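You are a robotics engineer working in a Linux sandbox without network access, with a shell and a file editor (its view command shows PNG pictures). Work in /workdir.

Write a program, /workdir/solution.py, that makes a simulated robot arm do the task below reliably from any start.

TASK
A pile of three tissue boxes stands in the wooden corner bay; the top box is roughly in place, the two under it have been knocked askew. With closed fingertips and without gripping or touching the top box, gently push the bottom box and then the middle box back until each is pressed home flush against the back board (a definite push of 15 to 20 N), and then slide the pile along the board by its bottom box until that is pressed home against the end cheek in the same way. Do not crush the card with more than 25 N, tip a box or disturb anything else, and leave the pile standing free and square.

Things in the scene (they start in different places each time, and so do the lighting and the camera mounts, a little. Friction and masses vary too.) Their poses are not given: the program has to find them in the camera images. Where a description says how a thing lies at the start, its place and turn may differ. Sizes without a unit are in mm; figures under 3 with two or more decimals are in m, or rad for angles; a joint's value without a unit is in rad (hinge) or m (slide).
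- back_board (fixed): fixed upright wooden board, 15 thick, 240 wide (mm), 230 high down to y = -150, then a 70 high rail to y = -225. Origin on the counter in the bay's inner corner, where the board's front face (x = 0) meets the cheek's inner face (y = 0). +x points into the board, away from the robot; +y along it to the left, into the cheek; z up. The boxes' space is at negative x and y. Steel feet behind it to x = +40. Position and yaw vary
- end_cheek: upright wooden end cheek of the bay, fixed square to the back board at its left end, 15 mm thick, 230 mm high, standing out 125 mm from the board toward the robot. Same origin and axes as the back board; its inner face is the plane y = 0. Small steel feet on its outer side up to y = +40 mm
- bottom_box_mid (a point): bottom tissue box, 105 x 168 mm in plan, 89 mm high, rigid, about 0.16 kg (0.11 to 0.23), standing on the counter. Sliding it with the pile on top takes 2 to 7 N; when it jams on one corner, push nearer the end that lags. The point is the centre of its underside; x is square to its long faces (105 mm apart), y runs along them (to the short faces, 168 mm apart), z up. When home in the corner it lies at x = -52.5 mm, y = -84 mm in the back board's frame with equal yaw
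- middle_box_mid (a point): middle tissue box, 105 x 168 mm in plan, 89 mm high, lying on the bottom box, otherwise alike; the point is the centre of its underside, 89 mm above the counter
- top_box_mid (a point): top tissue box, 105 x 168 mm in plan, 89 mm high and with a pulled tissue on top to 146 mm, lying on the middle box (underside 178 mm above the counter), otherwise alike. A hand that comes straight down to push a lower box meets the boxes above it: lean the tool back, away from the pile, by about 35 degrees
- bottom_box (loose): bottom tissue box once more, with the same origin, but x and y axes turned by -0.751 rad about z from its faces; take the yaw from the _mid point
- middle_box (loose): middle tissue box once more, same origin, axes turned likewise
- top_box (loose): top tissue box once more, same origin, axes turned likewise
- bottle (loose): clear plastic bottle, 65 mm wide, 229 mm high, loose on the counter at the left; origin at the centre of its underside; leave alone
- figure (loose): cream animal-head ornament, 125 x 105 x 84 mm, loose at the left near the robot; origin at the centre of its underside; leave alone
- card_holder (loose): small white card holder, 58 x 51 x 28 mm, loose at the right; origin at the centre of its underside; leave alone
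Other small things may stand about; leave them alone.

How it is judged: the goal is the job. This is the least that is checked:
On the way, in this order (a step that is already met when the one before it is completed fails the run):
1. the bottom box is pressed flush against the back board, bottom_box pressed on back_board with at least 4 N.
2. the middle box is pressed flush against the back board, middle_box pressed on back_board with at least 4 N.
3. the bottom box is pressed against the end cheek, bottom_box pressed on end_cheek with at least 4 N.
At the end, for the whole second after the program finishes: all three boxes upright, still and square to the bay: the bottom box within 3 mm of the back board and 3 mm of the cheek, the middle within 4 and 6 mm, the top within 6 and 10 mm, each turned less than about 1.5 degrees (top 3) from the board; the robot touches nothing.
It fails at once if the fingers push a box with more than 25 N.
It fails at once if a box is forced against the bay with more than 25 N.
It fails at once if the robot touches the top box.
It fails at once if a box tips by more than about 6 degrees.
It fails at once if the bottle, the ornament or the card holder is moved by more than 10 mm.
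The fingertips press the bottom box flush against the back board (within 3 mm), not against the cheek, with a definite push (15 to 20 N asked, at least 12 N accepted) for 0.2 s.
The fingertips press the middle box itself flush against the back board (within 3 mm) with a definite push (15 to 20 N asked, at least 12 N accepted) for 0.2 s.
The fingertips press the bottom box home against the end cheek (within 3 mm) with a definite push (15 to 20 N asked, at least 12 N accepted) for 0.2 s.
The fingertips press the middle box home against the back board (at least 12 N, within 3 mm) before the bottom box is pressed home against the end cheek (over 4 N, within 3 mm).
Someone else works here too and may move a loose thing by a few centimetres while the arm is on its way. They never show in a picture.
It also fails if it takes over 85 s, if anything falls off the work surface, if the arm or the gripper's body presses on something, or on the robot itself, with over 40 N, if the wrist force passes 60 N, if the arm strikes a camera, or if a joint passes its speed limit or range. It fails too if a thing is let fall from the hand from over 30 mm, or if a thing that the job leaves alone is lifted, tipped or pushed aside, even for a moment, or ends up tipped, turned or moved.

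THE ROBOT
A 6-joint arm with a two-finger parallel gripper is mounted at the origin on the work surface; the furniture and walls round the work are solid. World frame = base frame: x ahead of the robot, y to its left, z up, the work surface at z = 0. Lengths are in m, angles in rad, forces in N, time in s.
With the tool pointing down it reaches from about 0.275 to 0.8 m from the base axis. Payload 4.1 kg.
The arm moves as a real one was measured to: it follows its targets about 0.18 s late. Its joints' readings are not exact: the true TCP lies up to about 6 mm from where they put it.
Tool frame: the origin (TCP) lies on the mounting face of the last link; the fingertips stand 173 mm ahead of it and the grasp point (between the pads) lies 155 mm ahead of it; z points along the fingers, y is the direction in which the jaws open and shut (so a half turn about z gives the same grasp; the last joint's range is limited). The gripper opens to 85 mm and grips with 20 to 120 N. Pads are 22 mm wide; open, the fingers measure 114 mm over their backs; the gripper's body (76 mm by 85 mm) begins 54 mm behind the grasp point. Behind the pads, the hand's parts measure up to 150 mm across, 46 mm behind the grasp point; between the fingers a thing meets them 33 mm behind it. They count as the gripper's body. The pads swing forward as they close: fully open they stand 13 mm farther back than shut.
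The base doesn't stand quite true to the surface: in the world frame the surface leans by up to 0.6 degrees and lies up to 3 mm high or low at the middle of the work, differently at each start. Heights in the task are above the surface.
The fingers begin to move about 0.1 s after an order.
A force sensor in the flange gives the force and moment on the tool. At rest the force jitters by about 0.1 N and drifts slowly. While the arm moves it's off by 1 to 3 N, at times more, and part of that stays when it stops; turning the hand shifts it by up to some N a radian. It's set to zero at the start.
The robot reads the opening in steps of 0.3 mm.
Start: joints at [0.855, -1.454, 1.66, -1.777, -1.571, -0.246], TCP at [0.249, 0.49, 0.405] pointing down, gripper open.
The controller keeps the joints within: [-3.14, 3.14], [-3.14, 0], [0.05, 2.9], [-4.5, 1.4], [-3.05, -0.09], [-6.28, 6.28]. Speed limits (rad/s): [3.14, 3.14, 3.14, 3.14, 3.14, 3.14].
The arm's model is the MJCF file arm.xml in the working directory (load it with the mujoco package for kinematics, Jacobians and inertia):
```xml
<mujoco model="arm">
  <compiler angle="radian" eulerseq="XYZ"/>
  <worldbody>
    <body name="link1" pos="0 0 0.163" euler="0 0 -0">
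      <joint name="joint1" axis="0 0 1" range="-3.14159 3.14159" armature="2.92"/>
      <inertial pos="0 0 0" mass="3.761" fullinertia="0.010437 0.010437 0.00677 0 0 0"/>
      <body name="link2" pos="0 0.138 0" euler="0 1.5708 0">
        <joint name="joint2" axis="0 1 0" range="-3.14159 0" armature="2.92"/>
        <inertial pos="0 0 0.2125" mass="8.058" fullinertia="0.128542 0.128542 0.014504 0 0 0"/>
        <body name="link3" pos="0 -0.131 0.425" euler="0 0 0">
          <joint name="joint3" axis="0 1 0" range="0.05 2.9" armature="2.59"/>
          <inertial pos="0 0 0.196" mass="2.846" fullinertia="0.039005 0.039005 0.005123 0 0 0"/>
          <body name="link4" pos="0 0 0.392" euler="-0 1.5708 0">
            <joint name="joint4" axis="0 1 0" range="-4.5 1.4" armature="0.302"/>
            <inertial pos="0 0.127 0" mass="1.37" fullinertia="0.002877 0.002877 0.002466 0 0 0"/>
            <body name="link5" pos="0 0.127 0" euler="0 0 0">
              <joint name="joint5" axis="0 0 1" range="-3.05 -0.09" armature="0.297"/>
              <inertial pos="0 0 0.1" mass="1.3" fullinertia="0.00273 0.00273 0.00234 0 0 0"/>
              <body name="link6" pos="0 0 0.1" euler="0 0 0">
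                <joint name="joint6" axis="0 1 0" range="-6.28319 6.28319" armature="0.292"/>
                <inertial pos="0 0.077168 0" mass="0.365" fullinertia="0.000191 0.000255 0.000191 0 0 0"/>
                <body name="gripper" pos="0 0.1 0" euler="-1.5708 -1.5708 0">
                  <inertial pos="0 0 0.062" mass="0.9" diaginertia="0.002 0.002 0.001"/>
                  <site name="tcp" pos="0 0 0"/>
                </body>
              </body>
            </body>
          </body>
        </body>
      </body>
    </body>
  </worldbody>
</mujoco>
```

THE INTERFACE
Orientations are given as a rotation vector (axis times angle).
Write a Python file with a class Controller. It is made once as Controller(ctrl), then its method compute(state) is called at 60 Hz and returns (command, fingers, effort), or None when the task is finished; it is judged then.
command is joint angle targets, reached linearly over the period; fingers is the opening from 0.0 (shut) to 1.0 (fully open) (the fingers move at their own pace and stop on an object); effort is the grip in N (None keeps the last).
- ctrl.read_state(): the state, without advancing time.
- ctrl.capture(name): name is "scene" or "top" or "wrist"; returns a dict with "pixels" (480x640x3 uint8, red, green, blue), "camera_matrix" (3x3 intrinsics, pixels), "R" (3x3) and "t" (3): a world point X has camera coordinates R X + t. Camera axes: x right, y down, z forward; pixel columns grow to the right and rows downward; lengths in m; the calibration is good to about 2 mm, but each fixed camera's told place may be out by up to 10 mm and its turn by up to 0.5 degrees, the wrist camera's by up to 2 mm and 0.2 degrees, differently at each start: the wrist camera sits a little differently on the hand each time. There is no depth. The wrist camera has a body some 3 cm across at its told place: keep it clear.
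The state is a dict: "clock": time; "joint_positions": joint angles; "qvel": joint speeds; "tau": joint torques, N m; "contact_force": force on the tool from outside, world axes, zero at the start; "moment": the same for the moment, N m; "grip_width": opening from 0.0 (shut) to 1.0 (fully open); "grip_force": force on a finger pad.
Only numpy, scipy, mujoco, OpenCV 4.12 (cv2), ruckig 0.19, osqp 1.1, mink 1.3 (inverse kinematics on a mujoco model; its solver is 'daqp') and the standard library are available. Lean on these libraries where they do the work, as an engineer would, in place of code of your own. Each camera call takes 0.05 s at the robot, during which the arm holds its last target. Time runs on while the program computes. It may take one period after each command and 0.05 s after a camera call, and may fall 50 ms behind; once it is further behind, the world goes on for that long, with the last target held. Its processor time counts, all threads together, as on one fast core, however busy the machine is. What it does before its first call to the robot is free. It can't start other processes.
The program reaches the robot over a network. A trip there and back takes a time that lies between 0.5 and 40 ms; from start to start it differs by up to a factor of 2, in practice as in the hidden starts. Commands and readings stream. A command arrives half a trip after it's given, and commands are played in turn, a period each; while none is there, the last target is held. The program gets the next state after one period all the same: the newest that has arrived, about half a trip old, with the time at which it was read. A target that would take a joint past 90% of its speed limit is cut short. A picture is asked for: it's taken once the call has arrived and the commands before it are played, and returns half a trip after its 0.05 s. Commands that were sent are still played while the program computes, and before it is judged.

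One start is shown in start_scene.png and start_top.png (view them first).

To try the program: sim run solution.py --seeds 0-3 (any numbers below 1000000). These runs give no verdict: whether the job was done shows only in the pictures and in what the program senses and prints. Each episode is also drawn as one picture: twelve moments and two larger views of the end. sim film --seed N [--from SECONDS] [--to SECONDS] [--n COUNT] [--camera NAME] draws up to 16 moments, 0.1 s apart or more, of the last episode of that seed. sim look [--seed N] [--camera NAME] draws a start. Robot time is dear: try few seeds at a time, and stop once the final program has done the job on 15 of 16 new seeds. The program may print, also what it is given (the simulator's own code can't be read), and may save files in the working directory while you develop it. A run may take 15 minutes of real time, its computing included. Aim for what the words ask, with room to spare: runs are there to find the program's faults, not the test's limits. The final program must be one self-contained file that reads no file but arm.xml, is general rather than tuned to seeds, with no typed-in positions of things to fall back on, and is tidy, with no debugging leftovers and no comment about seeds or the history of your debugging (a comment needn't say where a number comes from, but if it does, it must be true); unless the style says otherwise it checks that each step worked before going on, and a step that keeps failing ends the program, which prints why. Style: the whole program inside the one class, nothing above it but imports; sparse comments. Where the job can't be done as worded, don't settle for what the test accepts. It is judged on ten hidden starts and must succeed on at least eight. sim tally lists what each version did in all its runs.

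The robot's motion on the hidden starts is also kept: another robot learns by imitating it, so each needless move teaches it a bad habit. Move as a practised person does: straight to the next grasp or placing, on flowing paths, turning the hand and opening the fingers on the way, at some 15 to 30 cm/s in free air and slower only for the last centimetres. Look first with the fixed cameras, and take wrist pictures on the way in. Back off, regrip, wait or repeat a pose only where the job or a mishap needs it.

View /workdir/start_scene.png

View /workdir/start_top.png

```bash
cd /workdir; ls -la; cat arm.xml; sim --help; nproc; python -V
```

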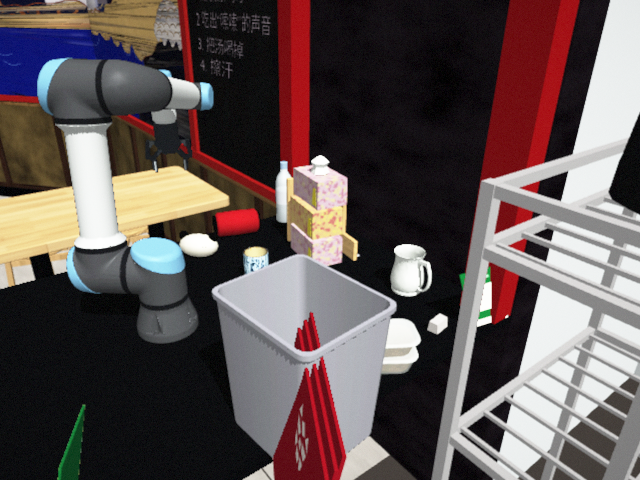

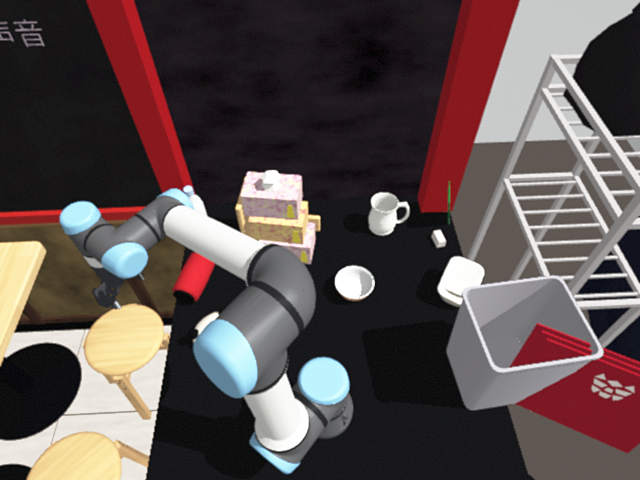

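```text
total 1012
drwxr-xr-x  3 agent agent   4096 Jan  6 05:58 .
drwxr-xr-x 23 root  root    4096 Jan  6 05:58 ..
-rw-r--r--  1 agent agent   1903 Jan  1  1970 arm.xml
drwxr-xr-x  2 agent agent   4096 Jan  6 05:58 pics
-rw-r--r--  1 agent agent 536170 Jan  1  1970 start_scene.png
-rw-r--r--  1 agent agent 479724 Jan  1  1970 start_top.png
<mujoco model="arm">
  <compiler angle="radian" eulerseq="XYZ"/>
  <worldbody>
    <body name="link1" pos="0 0 0.163" euler="0 0 -0">
      <joint name="joint1" axis="0 0 1" range="-3.14159 3.14159" armature="2.92"/>
      <inertial pos="0 0 0" mass="3.761" fullinertia="0.010437 0.010437 0.00677 0 0 0"/>
      <body name="link2" pos="0 0.138 0" euler="0 1.5708 0">
        <joint name="joint2" axis="0 1 0" range="-3.14159 0" armature="2.92"/>
        <inertial pos="0 0 0.2125" mass="8.058" fullinertia="0.128542 0.128542 0.014504 0 0 0"/>
        <body name="link3" pos="0 -0.131 0.425" euler="0 0 0">
          <joint name="joint3" axis="0 1 0" range="0.05 2.9" armature="2.59"/>
          <inertial pos="0 0 0.196" mass="2.846" fullinertia="0.039005 0.039005 0.005123 0 0 0"/>
          <body name="link4" pos="0 0 0.392" euler="-0 1.5708 0">
            <joint name="joint4" axis="0 1 0" range="-4.5 1.4" armature="0.302"/>
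            <inertial pos="0 0.127 0" mass="1.37" fullinertia="0.002877 0.002877 0.002466 0 0 0"/>
            <body name="link5" pos="0 0.127 0" euler="0 0 0">
              <joint name="joint5" axis="0 0 1" range="-3.05 -0.09" armature="0.297"/>
              <inertial pos="0 0 0.1" mass="1.3" fullinertia="0.00273 0.00273 0.00234 0 0 0"/>
              <body name="link6" pos="0 0 0.1" euler="0 0 0">
                <joint name="joint6" axis="0 1 0" range="-6.28319 6.28319" armature="0.292"/>
                <inertial pos="0 0.077168 0" mass="0.365" fullinertia="0.000191 0.000255 0.000191 0 0 0"/>
                <body name="gripper" pos="0 0.1 0" euler="-1.5708 -1.5708 0">
                  <inertial pos="0 0 0.062" mass="0.9" diaginertia="0.002 0.002 0.001"/>
                  <site name="tcp" pos="0 0 0"/>
                </body>
              </body>
            </body>
          </body>
        </body>
      </body>
    </body>
  </worldbody>
</mujoco>usage: sim [-h] {run,look,film,tally} ...

positional arguments:
  {run,look,film,tally}

options:
  -h, --help            show this help message and exit
4
Python 3.13.15
```

```bash
cd /workdir; sim run --help; sim look --help; sim film --help; ls pics; for s in 0 1 2 3; do sim look --seed $s; done; sim look --seed 0 --camera wrist; ls pics; python -c "import matplotlib, PIL"; pip list 2>/dev/null
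```

```text
usage: sim run [-h] [--seeds SEEDS] [--film] program

positional arguments:
  program

options:
  -h, --help     show this help message and exit
  --seeds SEEDS
  --film
usage: sim look [-h] [--seed SEED] [--camera CAMERA]

options:
  -h, --help       show this help message and exit
  --seed SEED
  --camera CAMERA
usage: sim film [-h] [--seed SEED] [--from START] [--to STOP] [--n N]
                [--camera CAMERA]

options:
  -h, --help       show this help message and exit
  --seed SEED
  --from START
  --to STOP
  --n N
  --camera CAMERA
picture: /workdir/pics/look_1.png
picture: /workdir/pics/look_2.png
picture: /workdir/pics/look_3.png
picture: /workdir/pics/look_4.png
picture: /workdir/pics/look_5.png
look_1.png
look_2.png
look_3.png
look_4.png
look_5.png
Traceback (most recent call last):
  File "<string>", line 1, in <module>
    import matplotlib, PIL
ModuleNotFoundError: No module named 'matplotlib'
```

```bash
cd /workdir; python -c "
import cv2,numpy as np
im=[cv2.imread(f'pics/look_{i}.png') for i in range(1,6)]
print([i.shape for i in im])
cv2.imwrite('m.png',np.vstack([np.hstack(im[:2]),np.hstack(im[2:4])]))
"
```

View /workdir/m.png

View /workdir/pics/look_5.png

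```text
[(480, 640, 3), (480, 640, 3), (480, 640, 3), (480, 640, 3), (480, 640, 3)]
```

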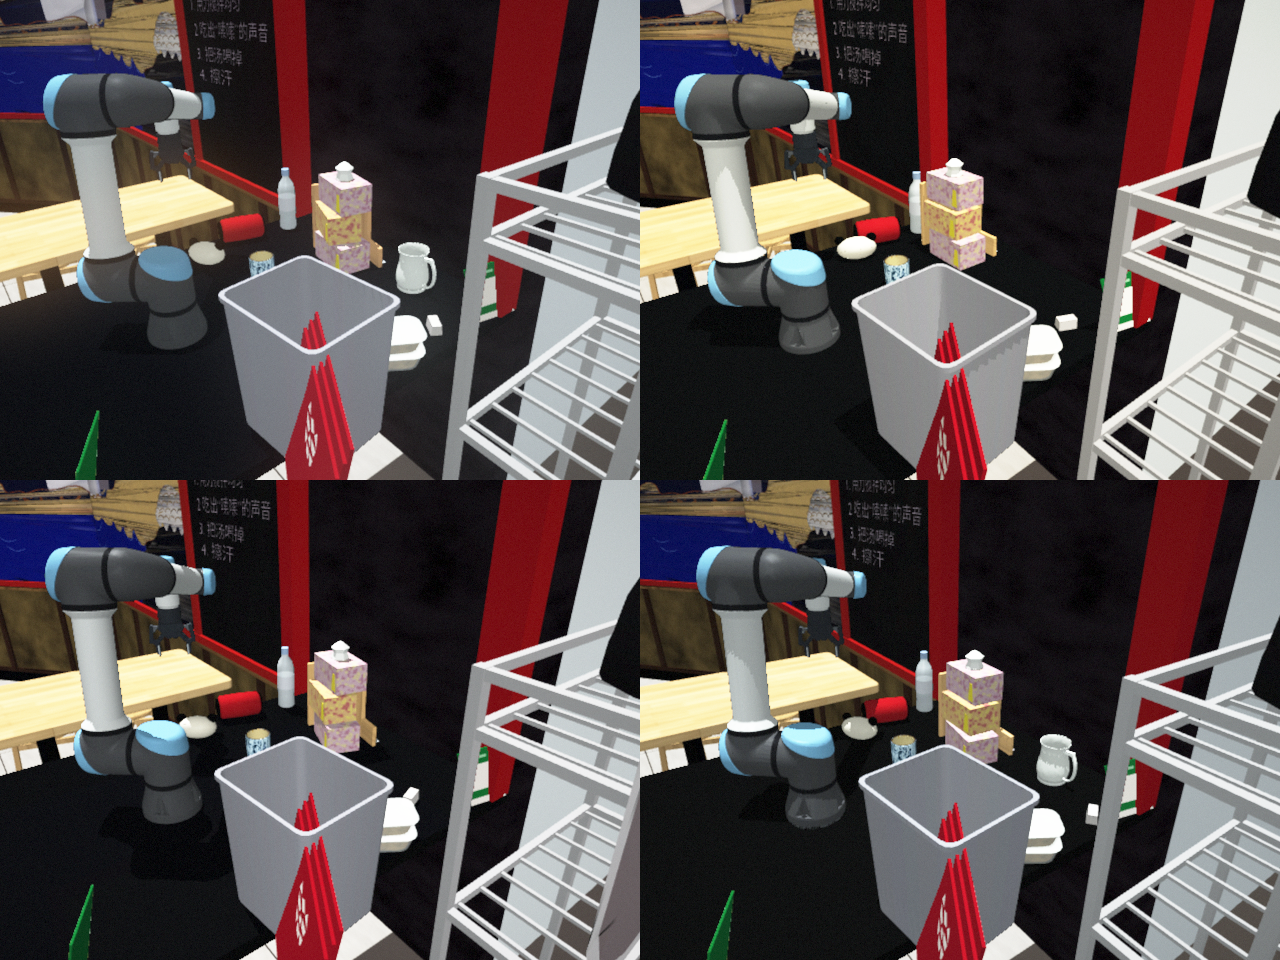

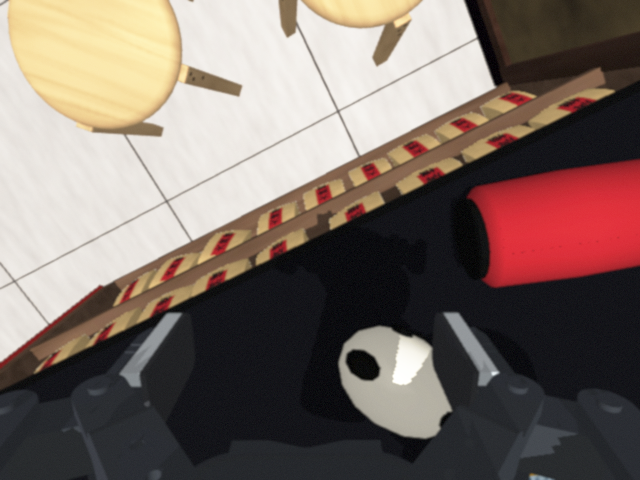

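```bash
cd /workdir; mkdir -p dev data; cat > dev/cap0.py <<'E'
import numpy as np, pickle, mujoco, time
class Controller:
    def __init__(s, ctrl):
        s.c=ctrl
        st=ctrl.read_state(); print(st)
        d={n:ctrl.capture(n) for n in ('scene','top','wrist')}
        m=mujoco.MjModel.from_xml_path('arm.xml'); D=mujoco.MjData(m); D.qpos[:]=st['joint_positions']; mujoco.mj_kinematics(m,D)
        Rt=D.site_xmat[0].reshape(3,3); p=D.site_xpos[0]
        np.set_printoptions(precision=4,suppress=True)
        print(Rt,p)
        for n,c in d.items():
            print(n,c.keys(),c['camera_matrix'],c['R'],-c['R'].T@c['t'])
        c=d['wrist']; print('cam in tool',Rt.T@c['R'].T, Rt.T@(-c['R'].T@c['t']-p))
        pickle.dump(d,open('data/s_%d.pkl'%(time.time()*1000),'wb'))
    def compute(s,st): return None
E
sim run dev/cap0.py --seeds 0-1; ls data pics
for s in 0 1 2 3 4 5 6 7 8 9 10 11; do sim look --seed $s --camera top; done
```

```text
seed 0: ran (1.57 s)
  peaks (forces smoothed over 0.04 s; joint_speed as a share of its limit): {'wrist_N': 0.02, 'joint_speed': 0.0}
  printed:
    {'clock': 0.0, 'joint_positions': array([ 0.854904, -1.4535  ,  1.660008, -1.777296, -1.5708  , -0.246108]), 'qvel': array([ 9.84275786e-04, -6.55015263e-04, -1.83136678e-03, -1.18900908e-03,
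           -1.30494928e-03, -2.12708556e-06]), 'tau': array([-8.95117646e-03, -2.78230324e+01, -2.26288162e+01, -2.55034161e+00,
           -1.83205845e-02,  1.68926737e-02]), 'contact_force': array([0., 0., 0.]), 'moment': array([-3.74850963e-05, -5.27427280e-04,  3.19046247e-04]), 'grip_force': 0.0, 'grip_width': 1.0005386416861828}
    [[ 0.4527  0.8917 -0.    ]
     [ 0.8917 -0.4527 -0.    ]
     [-0.      0.     -1.    ]] [0.249  0.4904 0.4047]
    scene dict_keys(['pixels', 'camera_matrix', 'R', 't']) [[503.193    0.     322.8503]
     [  0.     503.193  245.0965]
     [  0.       0.       1.    ]] [[ 0.7824 -0.6217 -0.0361]
     [-0.2934 -0.3169 -0.9019]
     [ 0.5492  0.7163 -0.4304]] [-0.3608 -1.1115  0.7712]
    top dict_keys(['pixels', 'camera_matrix', 'R', 't']) [[460.7015   0.     321.4007]
     [  0.     460.7015 240.427 ]
     [  0.       0.       1.    ]] [[-0.0763 -0.9971 -0.0019]
     [-0.7809  0.0609 -0.6217]
     [ 0.62   -0.046  -0.7833]] [-0.3954  0.0444  1.237 ]
    wrist dict_keys(['pixels', 'camera_matrix', 'R', 't']) [[407.3875   0.     323.8171]
     [  0.     407.3875 238.6335]
     [  0.       0.       1.    ]] [[ 0.8916 -0.4527  0.0009]
     [-0.4334 -0.853   0.2909]
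     [-0.131  -0.2598 -0.9568]] [0.2872 0.5529 0.3728]
    cam in tool [[-0.     -0.9568 -0.2909]
     [ 1.     -0.0003  0.0008]
     [-0.0009 -0.2909  0.9568]] [0.0731 0.0058 0.0319]
seed 1: ran (1.57 s)
  peaks (forces smoothed over 0.04 s; joint_speed as a share of its limit): {'wrist_N': 0.02, 'joint_speed': 0.0}
  printed:
    {'clock': 0.0, 'joint_positions': array([ 0.854904, -1.4535  ,  1.659996, -1.777296, -1.5708  , -0.246096]), 'qvel': array([-0.00050474,  0.00052427, -0.00154464, -0.000459  ,  0.00264883,
            0.00168867]), 'tau': array([-2.22121190e-01, -2.74929666e+01, -2.26651154e+01, -2.55984613e+00,
            2.48177339e-02,  3.93721106e-02]), 'contact_force': array([0., 0., 0.]), 'moment': array([0.00611318, 0.00407522, 0.00230351]), 'grip_force': 0.0, 'grip_width': 1.0005386416861828}
    [[ 0.4527  0.8917  0.    ]
     [ 0.8917 -0.4527 -0.    ]
     [-0.      0.     -1.    ]] [0.249  0.4904 0.4047]
    scene dict_keys(['pixels', 'camera_matrix', 'R', 't']) [[503.193    0.     322.8503]
     [  0.     503.193  245.0965]
     [  0.       0.       1.    ]] [[ 0.7875 -0.6163 -0.0098]
     [-0.2769 -0.3395 -0.8989]
     [ 0.5506  0.7106 -0.4381]] [-0.3366 -1.0872  0.7803]
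    top dict_keys(['pixels', 'camera_matrix', 'R', 't']) [[460.7015   0.     321.4007]
     [  0.     460.7015 240.427 ]
     [  0.       0.       1.    ]] [[-0.1062 -0.9942 -0.0161]
     [-0.7939  0.0945 -0.6006]
     [ 0.5987 -0.051  -0.7994]] [-0.3906  0.0428  1.2331]
    wrist dict_keys(['pixels', 'camera_matrix', 'R', 't']) [[407.3875   0.     323.8171]
     [  0.     407.3875 238.6335]
     [  0.       0.       1.    ]] [[ 0.8916 -0.4527  0.0009]
     [-0.4334 -0.853   0.2909]
     [-0.131  -0.2598 -0.9568]] [0.2872 0.5529 0.3728]
    cam in tool [[-0.     -0.9568 -0.2909]
     [ 1.     -0.0003  0.0008]
     [-0.0009 -0.2909  0.9568]] [0.0731 0.0058 0.0319]
2 run
data:
s_1799215244470.pkl
s_1799215244482.pkl

pics:
look_1.png
look_2.png
look_3.png
look_4.png
look_5.png
picture: /workdir/pics/look_6.png
picture: /workdir/pics/look_7.png
picture: /workdir/pics/look_8.png
picture: /workdir/pics/look_9.png
picture: /workdir/pics/look_10.png
picture: /workdir/pics/look_11.png
picture: /workdir/pics/look_12.png
picture: /workdir/pics/look_13.png
picture: /workdir/pics/look_14.png
picture: /workdir/pics/look_15.png
picture: /workdir/pics/look_16.png
picture: /workdir/pics/look_17.png
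```

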